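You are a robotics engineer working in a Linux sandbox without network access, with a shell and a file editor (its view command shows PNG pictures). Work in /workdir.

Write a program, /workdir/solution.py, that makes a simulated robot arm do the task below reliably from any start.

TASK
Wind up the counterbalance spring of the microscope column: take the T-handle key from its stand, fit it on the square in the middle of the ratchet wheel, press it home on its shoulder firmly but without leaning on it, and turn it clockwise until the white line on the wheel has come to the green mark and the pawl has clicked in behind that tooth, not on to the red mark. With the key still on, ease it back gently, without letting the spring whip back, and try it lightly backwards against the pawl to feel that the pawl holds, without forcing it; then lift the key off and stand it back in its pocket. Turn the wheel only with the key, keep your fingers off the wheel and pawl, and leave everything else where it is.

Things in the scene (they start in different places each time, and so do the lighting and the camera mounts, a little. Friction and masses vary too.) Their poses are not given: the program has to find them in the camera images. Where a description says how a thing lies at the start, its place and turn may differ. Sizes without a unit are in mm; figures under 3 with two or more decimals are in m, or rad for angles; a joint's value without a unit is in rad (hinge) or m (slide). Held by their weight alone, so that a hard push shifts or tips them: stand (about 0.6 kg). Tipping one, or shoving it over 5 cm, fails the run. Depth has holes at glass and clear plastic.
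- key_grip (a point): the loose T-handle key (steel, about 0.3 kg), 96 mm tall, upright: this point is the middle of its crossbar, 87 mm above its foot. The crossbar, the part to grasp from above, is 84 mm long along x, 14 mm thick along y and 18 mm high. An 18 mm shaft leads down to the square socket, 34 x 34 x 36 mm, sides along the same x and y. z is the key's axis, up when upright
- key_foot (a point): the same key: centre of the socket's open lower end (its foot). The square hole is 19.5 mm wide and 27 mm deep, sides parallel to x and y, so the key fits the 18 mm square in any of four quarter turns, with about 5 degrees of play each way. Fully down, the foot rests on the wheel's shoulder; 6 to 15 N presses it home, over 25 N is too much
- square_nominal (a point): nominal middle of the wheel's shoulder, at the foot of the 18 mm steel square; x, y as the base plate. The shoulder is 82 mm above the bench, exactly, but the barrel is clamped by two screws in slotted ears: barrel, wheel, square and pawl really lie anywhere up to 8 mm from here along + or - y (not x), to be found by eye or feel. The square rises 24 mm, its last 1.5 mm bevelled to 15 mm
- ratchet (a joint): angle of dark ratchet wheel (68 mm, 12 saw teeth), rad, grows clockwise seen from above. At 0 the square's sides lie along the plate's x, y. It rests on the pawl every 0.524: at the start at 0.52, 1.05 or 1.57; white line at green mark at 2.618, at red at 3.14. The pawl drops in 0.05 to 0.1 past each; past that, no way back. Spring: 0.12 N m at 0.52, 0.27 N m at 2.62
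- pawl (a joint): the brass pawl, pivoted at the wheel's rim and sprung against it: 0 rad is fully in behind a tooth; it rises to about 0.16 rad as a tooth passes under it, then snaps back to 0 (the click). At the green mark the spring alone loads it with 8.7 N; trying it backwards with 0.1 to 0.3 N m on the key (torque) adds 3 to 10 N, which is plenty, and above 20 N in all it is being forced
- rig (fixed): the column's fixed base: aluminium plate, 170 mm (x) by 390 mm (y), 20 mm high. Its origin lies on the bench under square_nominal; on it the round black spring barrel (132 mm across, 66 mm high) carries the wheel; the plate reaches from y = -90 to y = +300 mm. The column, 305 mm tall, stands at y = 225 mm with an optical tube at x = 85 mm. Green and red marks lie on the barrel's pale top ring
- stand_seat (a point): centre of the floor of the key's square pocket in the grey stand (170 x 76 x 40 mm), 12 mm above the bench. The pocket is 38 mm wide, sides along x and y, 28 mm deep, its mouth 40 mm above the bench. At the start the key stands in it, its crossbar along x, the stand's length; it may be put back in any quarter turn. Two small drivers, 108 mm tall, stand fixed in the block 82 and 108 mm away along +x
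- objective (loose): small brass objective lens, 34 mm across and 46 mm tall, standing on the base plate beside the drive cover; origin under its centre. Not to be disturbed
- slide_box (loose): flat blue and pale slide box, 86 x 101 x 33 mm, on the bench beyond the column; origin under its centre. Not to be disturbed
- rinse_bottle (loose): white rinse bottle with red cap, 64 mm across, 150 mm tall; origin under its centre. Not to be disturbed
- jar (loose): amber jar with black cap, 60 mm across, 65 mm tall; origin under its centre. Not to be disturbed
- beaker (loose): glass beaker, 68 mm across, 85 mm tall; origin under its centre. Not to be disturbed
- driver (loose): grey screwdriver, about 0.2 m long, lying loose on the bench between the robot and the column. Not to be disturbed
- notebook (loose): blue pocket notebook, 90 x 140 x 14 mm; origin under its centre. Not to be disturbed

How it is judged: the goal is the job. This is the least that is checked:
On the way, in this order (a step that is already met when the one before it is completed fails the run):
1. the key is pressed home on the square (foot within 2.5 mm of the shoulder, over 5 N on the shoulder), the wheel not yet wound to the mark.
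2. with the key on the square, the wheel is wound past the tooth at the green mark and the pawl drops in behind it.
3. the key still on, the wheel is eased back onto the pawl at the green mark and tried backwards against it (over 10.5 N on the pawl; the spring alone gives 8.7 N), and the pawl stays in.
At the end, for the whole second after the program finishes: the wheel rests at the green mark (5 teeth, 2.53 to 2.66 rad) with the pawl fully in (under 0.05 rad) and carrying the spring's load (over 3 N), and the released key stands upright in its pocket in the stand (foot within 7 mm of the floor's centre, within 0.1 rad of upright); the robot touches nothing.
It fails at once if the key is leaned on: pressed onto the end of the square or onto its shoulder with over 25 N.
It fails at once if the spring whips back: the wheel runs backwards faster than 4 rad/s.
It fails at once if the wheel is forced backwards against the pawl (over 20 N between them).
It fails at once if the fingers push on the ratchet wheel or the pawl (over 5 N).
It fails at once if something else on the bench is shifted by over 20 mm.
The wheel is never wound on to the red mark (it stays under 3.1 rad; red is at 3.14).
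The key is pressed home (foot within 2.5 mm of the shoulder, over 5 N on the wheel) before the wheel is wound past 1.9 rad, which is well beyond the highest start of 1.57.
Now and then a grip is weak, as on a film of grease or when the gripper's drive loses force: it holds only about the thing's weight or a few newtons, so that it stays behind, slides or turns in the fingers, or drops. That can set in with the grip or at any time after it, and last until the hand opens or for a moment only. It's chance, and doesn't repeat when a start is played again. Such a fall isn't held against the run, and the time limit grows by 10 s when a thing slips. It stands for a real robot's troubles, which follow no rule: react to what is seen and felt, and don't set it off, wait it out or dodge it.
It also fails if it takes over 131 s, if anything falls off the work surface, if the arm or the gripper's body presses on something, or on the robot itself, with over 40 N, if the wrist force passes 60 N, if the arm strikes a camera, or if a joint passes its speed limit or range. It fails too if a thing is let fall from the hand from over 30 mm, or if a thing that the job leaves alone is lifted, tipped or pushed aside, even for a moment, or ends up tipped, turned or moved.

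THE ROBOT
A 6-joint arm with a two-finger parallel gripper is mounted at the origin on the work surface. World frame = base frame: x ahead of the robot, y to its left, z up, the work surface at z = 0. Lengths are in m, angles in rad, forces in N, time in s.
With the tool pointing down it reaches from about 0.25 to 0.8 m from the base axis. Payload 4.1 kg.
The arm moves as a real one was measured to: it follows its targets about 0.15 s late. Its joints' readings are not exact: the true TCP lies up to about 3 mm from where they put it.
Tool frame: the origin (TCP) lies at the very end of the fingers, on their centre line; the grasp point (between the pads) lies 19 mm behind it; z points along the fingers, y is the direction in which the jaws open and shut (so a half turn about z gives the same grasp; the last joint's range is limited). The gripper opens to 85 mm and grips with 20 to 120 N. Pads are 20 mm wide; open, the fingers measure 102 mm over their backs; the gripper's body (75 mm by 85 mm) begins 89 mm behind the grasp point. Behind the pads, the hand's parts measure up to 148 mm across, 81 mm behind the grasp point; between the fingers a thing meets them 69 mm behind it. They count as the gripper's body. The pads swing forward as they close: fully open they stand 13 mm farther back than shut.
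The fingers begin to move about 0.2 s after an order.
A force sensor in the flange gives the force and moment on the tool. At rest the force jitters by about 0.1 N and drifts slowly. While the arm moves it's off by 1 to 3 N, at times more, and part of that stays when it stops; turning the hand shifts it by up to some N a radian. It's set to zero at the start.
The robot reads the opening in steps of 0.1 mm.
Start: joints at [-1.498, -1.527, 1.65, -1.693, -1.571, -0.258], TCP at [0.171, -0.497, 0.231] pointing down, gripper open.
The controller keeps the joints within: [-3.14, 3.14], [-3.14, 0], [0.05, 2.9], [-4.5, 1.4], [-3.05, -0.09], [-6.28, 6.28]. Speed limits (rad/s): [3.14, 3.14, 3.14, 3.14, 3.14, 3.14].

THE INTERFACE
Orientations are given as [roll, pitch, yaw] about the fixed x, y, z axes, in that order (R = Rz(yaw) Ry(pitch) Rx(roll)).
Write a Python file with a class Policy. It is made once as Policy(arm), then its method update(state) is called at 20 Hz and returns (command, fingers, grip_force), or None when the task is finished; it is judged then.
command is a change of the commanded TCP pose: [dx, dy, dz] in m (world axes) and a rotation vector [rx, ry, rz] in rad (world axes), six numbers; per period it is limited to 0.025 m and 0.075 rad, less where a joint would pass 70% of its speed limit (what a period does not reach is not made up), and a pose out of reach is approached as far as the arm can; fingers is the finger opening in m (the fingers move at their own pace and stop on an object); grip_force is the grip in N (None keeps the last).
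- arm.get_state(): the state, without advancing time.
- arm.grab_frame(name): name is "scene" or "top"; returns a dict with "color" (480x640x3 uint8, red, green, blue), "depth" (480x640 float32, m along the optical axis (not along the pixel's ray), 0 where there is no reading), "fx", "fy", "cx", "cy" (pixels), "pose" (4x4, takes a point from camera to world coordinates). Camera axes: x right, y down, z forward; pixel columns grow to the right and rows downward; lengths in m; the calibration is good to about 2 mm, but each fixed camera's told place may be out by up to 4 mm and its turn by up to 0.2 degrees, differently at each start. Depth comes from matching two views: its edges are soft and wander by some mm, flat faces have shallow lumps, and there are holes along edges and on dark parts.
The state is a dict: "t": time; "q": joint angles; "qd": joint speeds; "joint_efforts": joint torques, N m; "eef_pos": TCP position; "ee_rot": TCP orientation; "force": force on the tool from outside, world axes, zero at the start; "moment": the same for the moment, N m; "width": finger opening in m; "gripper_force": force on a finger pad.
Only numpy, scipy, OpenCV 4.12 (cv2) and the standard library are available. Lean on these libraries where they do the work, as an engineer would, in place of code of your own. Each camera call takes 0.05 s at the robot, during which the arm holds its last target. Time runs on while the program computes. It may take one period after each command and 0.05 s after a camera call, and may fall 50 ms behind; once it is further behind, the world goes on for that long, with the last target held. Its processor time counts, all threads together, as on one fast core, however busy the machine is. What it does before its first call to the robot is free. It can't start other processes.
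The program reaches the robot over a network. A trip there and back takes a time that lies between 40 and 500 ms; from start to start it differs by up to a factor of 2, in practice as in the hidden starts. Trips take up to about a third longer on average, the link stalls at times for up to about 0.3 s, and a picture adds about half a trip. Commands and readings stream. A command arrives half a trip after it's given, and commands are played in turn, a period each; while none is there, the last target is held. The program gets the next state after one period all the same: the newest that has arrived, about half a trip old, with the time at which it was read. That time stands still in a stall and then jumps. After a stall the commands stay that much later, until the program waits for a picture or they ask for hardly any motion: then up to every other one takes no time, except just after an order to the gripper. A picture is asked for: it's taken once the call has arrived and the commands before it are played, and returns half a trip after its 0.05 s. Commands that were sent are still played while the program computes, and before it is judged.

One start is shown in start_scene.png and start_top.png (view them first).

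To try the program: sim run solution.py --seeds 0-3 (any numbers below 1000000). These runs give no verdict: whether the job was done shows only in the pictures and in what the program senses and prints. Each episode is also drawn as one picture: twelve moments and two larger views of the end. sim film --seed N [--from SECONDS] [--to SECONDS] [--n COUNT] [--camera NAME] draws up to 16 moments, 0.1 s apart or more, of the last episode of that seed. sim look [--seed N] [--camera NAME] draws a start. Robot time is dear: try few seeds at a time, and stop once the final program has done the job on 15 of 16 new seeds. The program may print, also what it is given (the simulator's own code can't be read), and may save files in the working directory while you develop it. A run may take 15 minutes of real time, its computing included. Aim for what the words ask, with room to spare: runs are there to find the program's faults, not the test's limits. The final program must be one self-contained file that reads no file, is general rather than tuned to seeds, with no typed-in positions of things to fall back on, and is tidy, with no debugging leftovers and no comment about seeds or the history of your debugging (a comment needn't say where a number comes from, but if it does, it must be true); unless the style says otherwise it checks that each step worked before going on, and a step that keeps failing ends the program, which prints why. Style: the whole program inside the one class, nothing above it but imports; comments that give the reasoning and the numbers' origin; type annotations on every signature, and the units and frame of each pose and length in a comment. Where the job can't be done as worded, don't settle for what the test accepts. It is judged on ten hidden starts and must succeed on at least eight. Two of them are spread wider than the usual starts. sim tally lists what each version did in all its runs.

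View /workdir/start_scene.png

View /workdir/start_top.png

```bash
cd /workdir; ls -la; sim --help; sim run --help; sim film --help; sim look --help; nproc; python3 -c "import matplotlib; print(matplotlib.__version__)"
```

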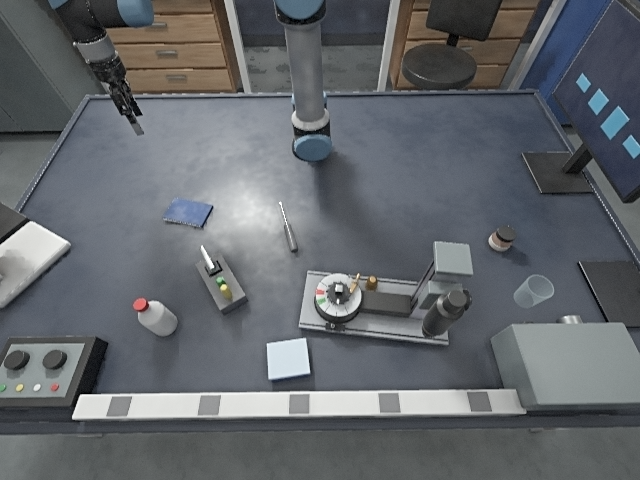

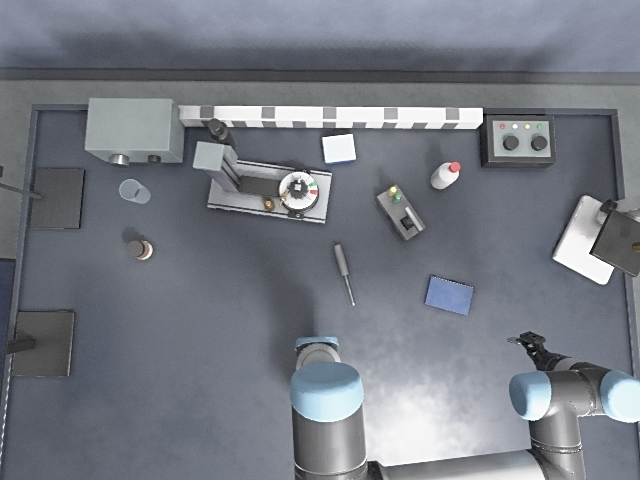

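```text
total 788
drwxr-xr-x  3 agent agent   4096 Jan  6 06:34 .
drwxr-xr-x 23 root  root    4096 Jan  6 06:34 ..
drwxr-xr-x  2 agent agent   4096 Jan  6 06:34 pics
-rw-r--r--  1 agent agent 401029 Jan  1  1970 start_scene.png
-rw-r--r--  1 agent agent 392838 Jan  1  1970 start_top.png
usage: sim [-h] {run,look,film,tally} ...

positional arguments:
  {run,look,film,tally}

options:
  -h, --help            show this help message and exit
usage: sim run [-h] [--seeds SEEDS] [--film] program

positional arguments:
  program

options:
  -h, --help     show this help message and exit
  --seeds SEEDS
  --film
usage: sim film [-h] [--seed SEED] [--from START] [--to STOP] [--n N]
                [--camera CAMERA]

options:
  -h, --help       show this help message and exit
  --seed SEED
  --from START
  --to STOP
  --n N
  --camera CAMERA
usage: sim look [-h] [--seed SEED] [--camera CAMERA]

options:
  -h, --help       show this help message and exit
  --seed SEED
  --camera CAMERA
4
Traceback (most recent call last):
  File "<string>", line 1, in <module>
    import matplotlib; print(matplotlib.__version__)
    ^^^^^^^^^^^^^^^^^
ModuleNotFoundError: No module named 'matplotlib'
```

```bash
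cd /workdir; mkdir -p dev; cat > dev/cap.py <<'E'
import numpy as np, pickle, time, os
class Policy:
    def __init__(s, arm):
        s.arm=arm
        st=arm.get_state(); print(st)
        fr={}
        for n in ("top","scene"):
            fr[n]=[]
            for i in range(3):
                fr[n].append(arm.grab_frame(n)); print(n, arm.get_state()['t'])
        k=len([f for f in os.listdir('/workdir/dev') if f.startswith('fr')])
        pickle.dump(fr,open(f'/workdir/dev/fr{k}.pkl','wb'))
    def update(s,st):
        return None
E
sim run dev/cap.py --seeds 0-0; ls dev pics
```

```text
seed 0: ran (5.3 s)
  peaks (forces smoothed over 0.04 s; joint_speed as a share of its limit): {'wrist_N': 0.03, 'joint_speed': 0.0}
  printed:
    {'t': 0.0, 'q': array([-1.498104, -1.527108,  1.649616, -1.6932  , -1.5708  , -0.25812 ]), 'qd': array([ 4.09920071e-04, -4.12598175e-04, -1.74110009e-03,  8.79838051e-04,
           -1.66945937e-03, -5.22931390e-05]), 'joint_efforts': array([ 3.40906734e-02, -2.48610827e+01, -2.29460909e+01, -2.55909993e+00,
           -2.10823448e-03,  1.71727099e-02]), 'eef_pos': array([ 0.17051051, -0.49651889,  0.23115494]), 'ee_rot': array([-3.14156957e+00,  1.01808248e-04, -1.23998400e+00]), 'force': array([0., 0., 0.]), 'moment': array([-4.26964389e-05, -6.00752536e-04,  3.63401457e-04]), 'gripper_force': 0.0, 'width': 0.085412}
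    top 0.4917
    top 1.175
    top 1.8667
    scene 2.4667
    scene 3.1833
    scene 3.7833
1 run
dev:
cap.py
fr0.pkl

pics:
```

```bash
cd /workdir; sed -i 's/; print(st)//; s/; print(n, arm.get_state()\[.t.\])//; s/^        k=len/        print(arm.get_state()["t"])\n        k=len/' dev/cap.py; for i in 1 2 3 4 5 6 7 8 9 10 11; do sim run dev/cap.py --seeds $i-$i | tail -2|head -1; done; ls dev pics; sim tally
cat > dev/v.py <<'E'
import pickle,numpy as np,cv2
np.set_printoptions(precision=4,suppress=True)
fr=pickle.load(open('dev/fr0.pkl','rb'))
for n in fr:
    f=fr[n][0]; print(n,f['fx'],f['fy'],f['cx'],f['cy']);print(f['pose'])
    d=np.array([g['depth'] for g in fr[n]]); c=np.array([g['color'] for g in fr[n]]).astype(float)
    ok=(d>0).all(0); print(np.median(d.std(0)[ok]), c.std(0).mean())
E
python3 dev/v.py
```

```text
    3.25
    3.2833
    2.7
    2.8833
    2.775
    3.3333
    2.4917
    3.0833
    2.675
    3.2917
    3.2083
dev:
cap.py
fr0.pkl
fr1.pkl
fr10.pkl
fr11.pkl
fr2.pkl
fr3.pkl
fr4.pkl
fr5.pkl
fr6.pkl
fr7.pkl
fr8.pkl
fr9.pkl

pics:
version 1, dev/cap.py: 1 runs, on seeds 0; peak wrist force 0 N, highest fall 0 mm, largest shift of a thing to be left alone 0 mm
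version 2, dev/cap.py: 11 runs, on seeds 1-11; peak wrist force 0 N, highest fall 0 mm, largest shift of a thing to be left alone 0 mm
The program as it stands hasn't run.
top 373.9523179441891 373.9523179441891 318.3048851157562 237.54839164345157
[[-0.0059 -0.9893  0.1458  0.3315]
 [-1.      0.0055 -0.0028  0.0062]
 [ 0.002  -0.1458 -0.9893  1.2254]
 [ 0.      0.      0.      1.    ]]
0.001940637 1.2895139653945742
scene 322.6778757407948 322.6778757407948 320.4815742317986 245.11244326035006
[[-0.0202  0.8644 -0.5024  0.9548]
 [ 0.9998  0.0196 -0.0064  0.024 ]
 [ 0.0043 -0.5024 -0.8646  0.8816]
 [ 0.      0.      0.      1.    ]]
0.0015469994 1.1878680940446553
```

```bash
cd /workdir; cat > dev/v.py <<'E'
import pickle,numpy as np,cv2
def cloud(f,d):
    v,u=np.mgrid[:480,:640]
    p=np.stack([(u-f['cx'])/f['fx']*d,(v-f['cy'])/f['fy']*d,d],-1)
    return p@f['pose'][:3,:3].T+f['pose'][:3,3]
ims=[]
for k in range(12):
    fr=pickle.load(open(f'dev/fr{k}.pkl','rb'))
    ims.append(fr['top'][0]['color'][80:330,120:560,::-1])
cv2.imwrite('dev/a.png',np.vstack([np.hstack(ims[i*3:i*3+3]) for i in range(4)]))
fr=pickle.load(open(f'dev/fr0.pkl','rb'))
rows=[]
for n,(x,y,w,h) in (('top',(190,120,260,140)),('scene',(180,225,260,140))):
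    f=fr[n][0]; P=cloud(f,f['depth']); z=np.clip(P[...,2]/0.13*255,0,255).astype(np.uint8)
    z=cv2.applyColorMap(z,cv2.COLORMAP_TURBO); z[f['depth']==0]=0
    rows+=[cv2.resize(a[y:y+h,x:x+w],None,fx=4,fy=4,interpolation=cv2.INTER_NEAREST if a is z else cv2.INTER_CUBIC) for a in (f['color'][...,::-1],z)]
cv2.imwrite('dev/b.png',np.hstack([np.vstack(rows[:2]),np.vstack(rows[2:])]))
E
python3 dev/v.py
```

View /workdir/dev/a.png

View /workdir/dev/b.png

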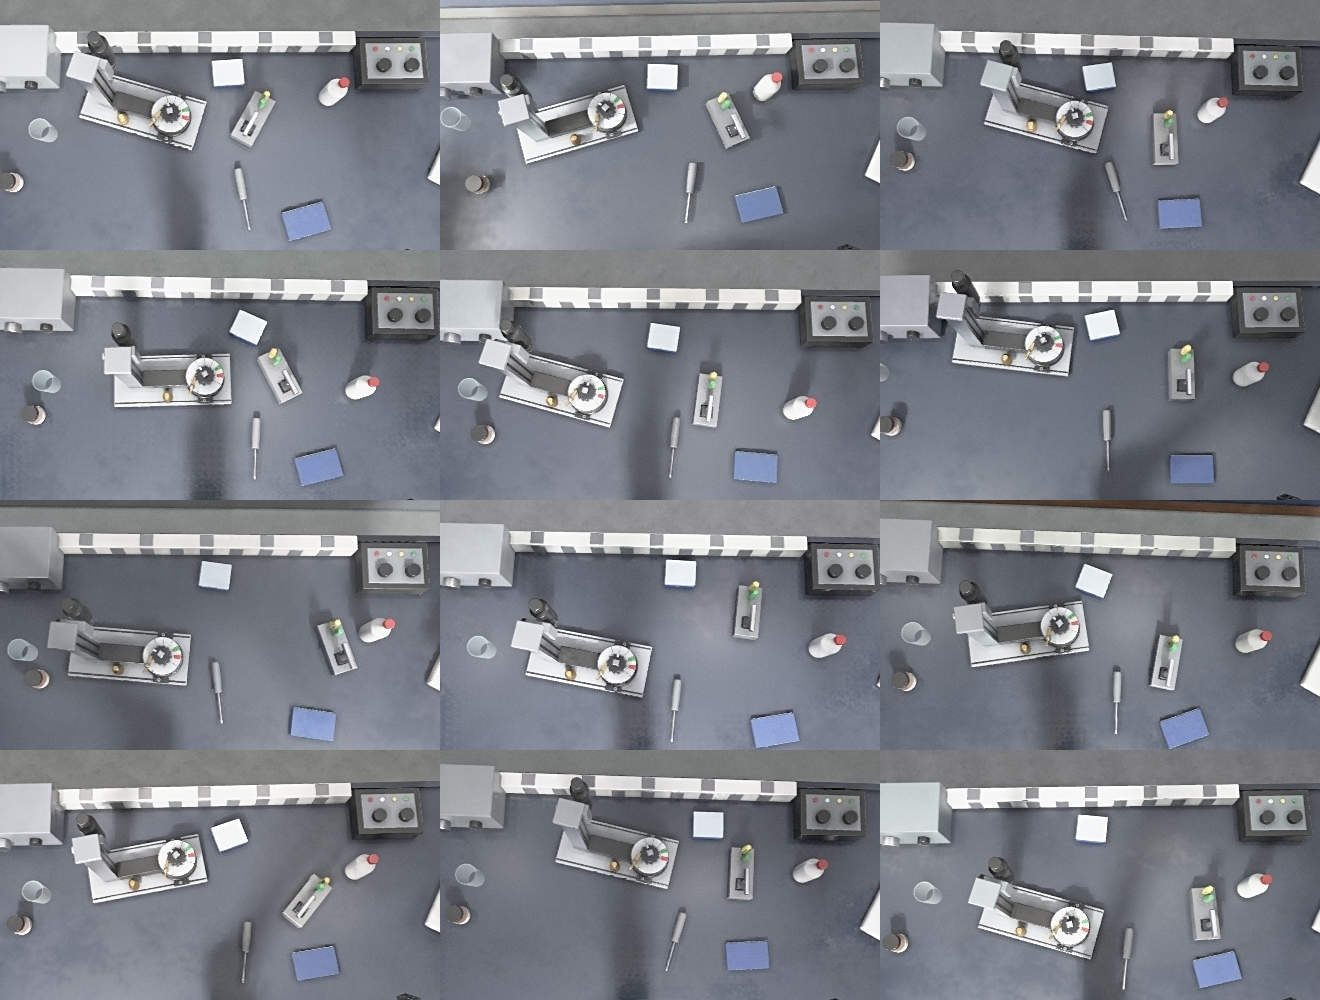

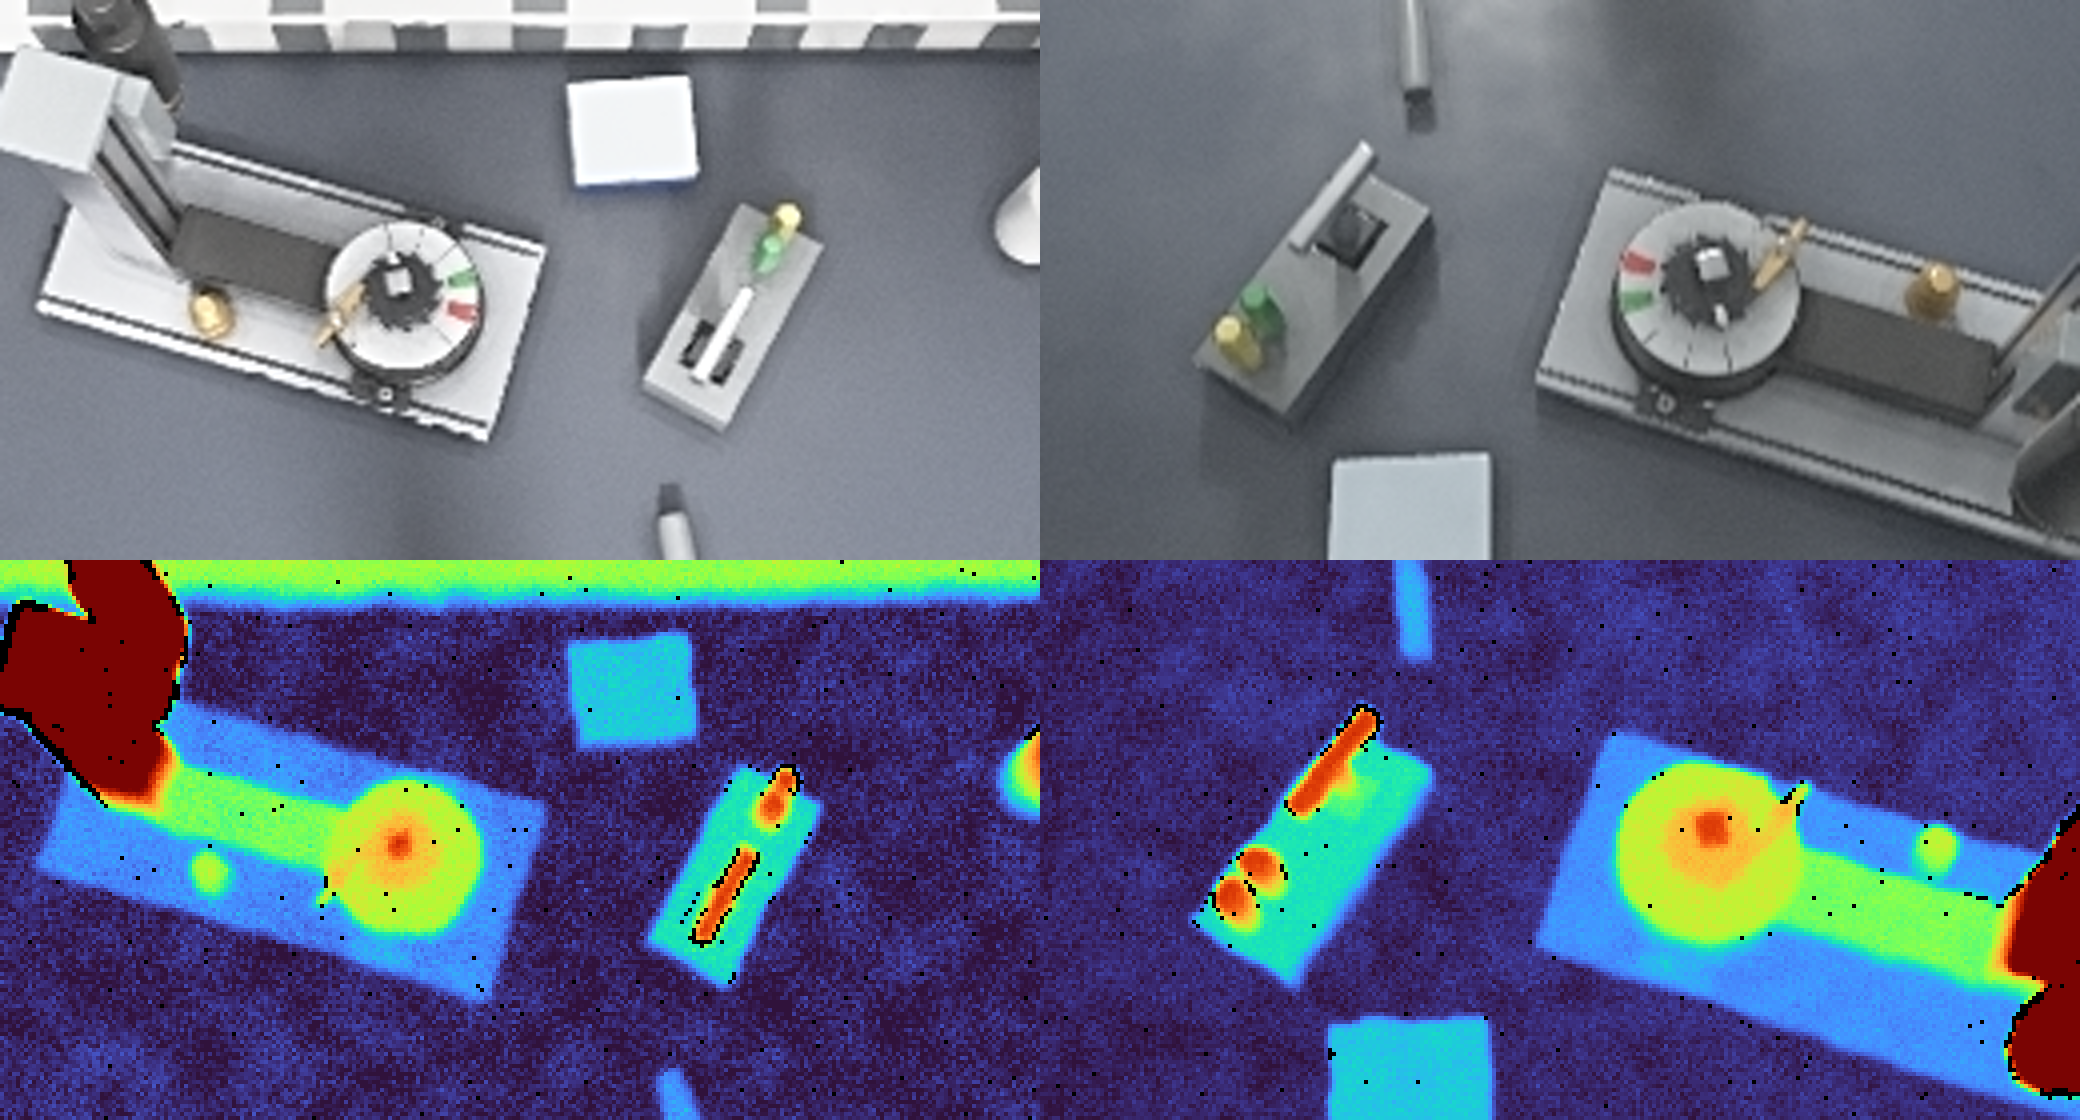

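```bash
cd /workdir; cat > dev/v.py <<'E'
import pickle,numpy as np,cv2
from scipy.spatial.transform import Rotation as Ro
np.set_printoptions(precision=2,suppress=True,linewidth=200)
def cloud(f,d,T):
    v,u=np.mgrid[:480,:640]
    p=np.stack([(u-f['cx'])/f['fx']*d,(v-f['cy'])/f['fy']*d,d],-1)
    return p@T[:3,:3].T+T[:3,3]
def level(f,d):
    T=f['pose'].copy()
    for it in range(2):
        P=cloud(f,d,T)[d>0]; m=(abs(P[:,2])<(.012 if it==0 else .005))&(P[:,0]>0.1)&(P[:,0]<.8)&(abs(P[:,1])<.6)
        Q=P[m]-T[:3,3]
        c=np.linalg.lstsq(np.c_[Q[:,:2],np.ones(len(Q))],P[m][:,2],rcond=None)[0]
        T[:3,:3]=Ro.from_rotvec([-c[1],c[0],0]).as_matrix()@T[:3,:3]; T[2,3]-=c[2]
        if it==0: c0=c
    return T,c0
def ortho(f,img,T,c,z,half,res):
    g=np.arange(-half,half+1e-9,res); X,Y=np.meshgrid(g,g)
    P=np.stack([c[0]+X,c[1]-Y,np.full_like(X,z)],-1); p=(P-T[:3,3])@T[:3,:3]
    return cv2.remap(img,(p[...,0]/p[...,2]*f['fx']+f['cx']).astype('f4'),(p[...,1]/p[...,2]*f['fy']+f['cy']).astype('f4'),cv2.INTER_CUBIC)
if __name__=='__main__':
  rows=[]
  for k in range(12):
    fr=pickle.load(open(f'dev/fr{k}.pkl','rb')); row=[]
    for n in fr:
        f=fr[n][0]; d=np.median([g['depth'] for g in fr[n]],0); T,c0=level(f,d); P=cloud(f,d,T)
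        m=((abs(P[...,2]-.072)<.014)&(P[...,0]>.3)&(P[...,0]<.8)&(abs(P[...,1])<.35)).astype('u1')
        m=cv2.morphologyEx(m,cv2.MORPH_CLOSE,np.ones((15,15)))
        dt=cv2.distanceTransform(m,cv2.DIST_L2,5); i=np.unravel_index(dt.argmax(),dt.shape); c=P[i]
        r=np.hypot(P[...,0]-c[0],P[...,1]-c[1])
        print(k,n,c0*1e3,c*1e3,[round(np.median(P[...,2][(r>a)&(r<b)])*1e3,1) for a,b in((.016,.028),(.042,.056))])
        if k<6: row+=[ortho(f,f['color'],T,c,.068,.08,.0005)[...,::-1]]
    if k<6: rows.append(np.vstack(row))
  cv2.imwrite('dev/a.png',np.hstack(rows))
E
python3 dev/v.py
```

View /workdir/dev/a.png

```text
0 top [0.31 1.28 3.28] [634.19  88.41  95.57] [np.float64(78.4), np.float64(66.1)]
0 scene [-2.51  2.43  3.67] [653.1   88.24  83.4 ] [np.float64(79.4), np.float64(66.2)]
1 top [-0.67  4.02  2.15] [650.44 110.67  89.82] [np.float64(77.4), np.float64(66.5)]
1 scene [ 1.78  1.7  -5.61] [671.16 103.99  85.89] [np.float64(79.0), np.float64(66.8)]
2 top [ 2.96 -0.1  -0.01] [620.11  20.35  97.09] [np.float64(79.6), np.float64(66.9)]
2 scene [ 1.11  3.33 -3.99] [639.07  16.77  84.05] [np.float64(79.1), np.float64(66.6)]
3 top [-0.02 -2.44  5.45] [577.66  17.21 100.39] [np.float64(80.5), np.float64(66.9)]
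3 scene [ 1.58 -1.18  1.23] [598.85  18.93  82.25] [np.float64(79.1), np.float64(65.9)]
4 top [-1.18 -0.75 -0.19] [547.38 185.24  92.16] [np.float64(78.8), np.float64(67.2)]
4 scene [-1.39  1.08 -0.23] [570.95 189.9   83.57] [np.float64(76.4), np.float64(64.8)]
5 top [0.12 0.39 1.24] [694.69 115.64  88.38] [np.float64(79.7), np.float64(67.1)]
5 scene [-1.09 -1.01  0.84] [718.4  115.85  84.79] [np.float64(79.5), np.float64(66.5)]
6 top [ 1.07 -3.31  1.56] [507.27 116.94  99.68] [np.float64(80.7), np.float64(67.5)]
6 scene [ 1.59 -0.03  4.82] [530.56 122.11  84.63] [np.float64(77.1), np.float64(65.3)]
7 top [ 1.93 -1.31 -3.8 ] [468.48  91.99 103.79] [np.float64(80.0), np.float64(67.9)]
7 scene [-1.69  0.37  1.4 ] [495.93  96.87  82.46] [np.float64(75.5), np.float64(61.0)]
8 top [0.35 0.35 0.21] [596.09  59.99  99.43] [np.float64(79.3), np.float64(66.9)]
8 scene [ 2.07 -2.73  0.94] [618.85  61.66  82.69] [np.float64(78.0), np.float64(64.9)]
9 top [ 1.19 -0.45 -0.95] [664.39  77.34  88.56] [np.float64(78.3), np.float64(66.7)]
9 scene [ 1.47  2.42 -3.48] [680.04  75.56  85.59] [np.float64(78.9), np.float64(66.9)]
10 top [ 0.61  1.64 -5.62] [647.63 -33.49  94.95] [np.float64(79.0), np.float64(67.0)]
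10 scene [3.19 0.46 1.12] [666.1  -27.44  83.65] [np.float64(78.7), np.float64(66.3)]
11 top [-2.26 -1.34 -0.92] [442.28  51.36 107.47] [np.float64(80.3), np.float64(67.6)]
11 scene [-1.56 -0.51 -1.38] [462.75  53.83  82.78] [np.float64(77.7), np.float64(63.4)]
```

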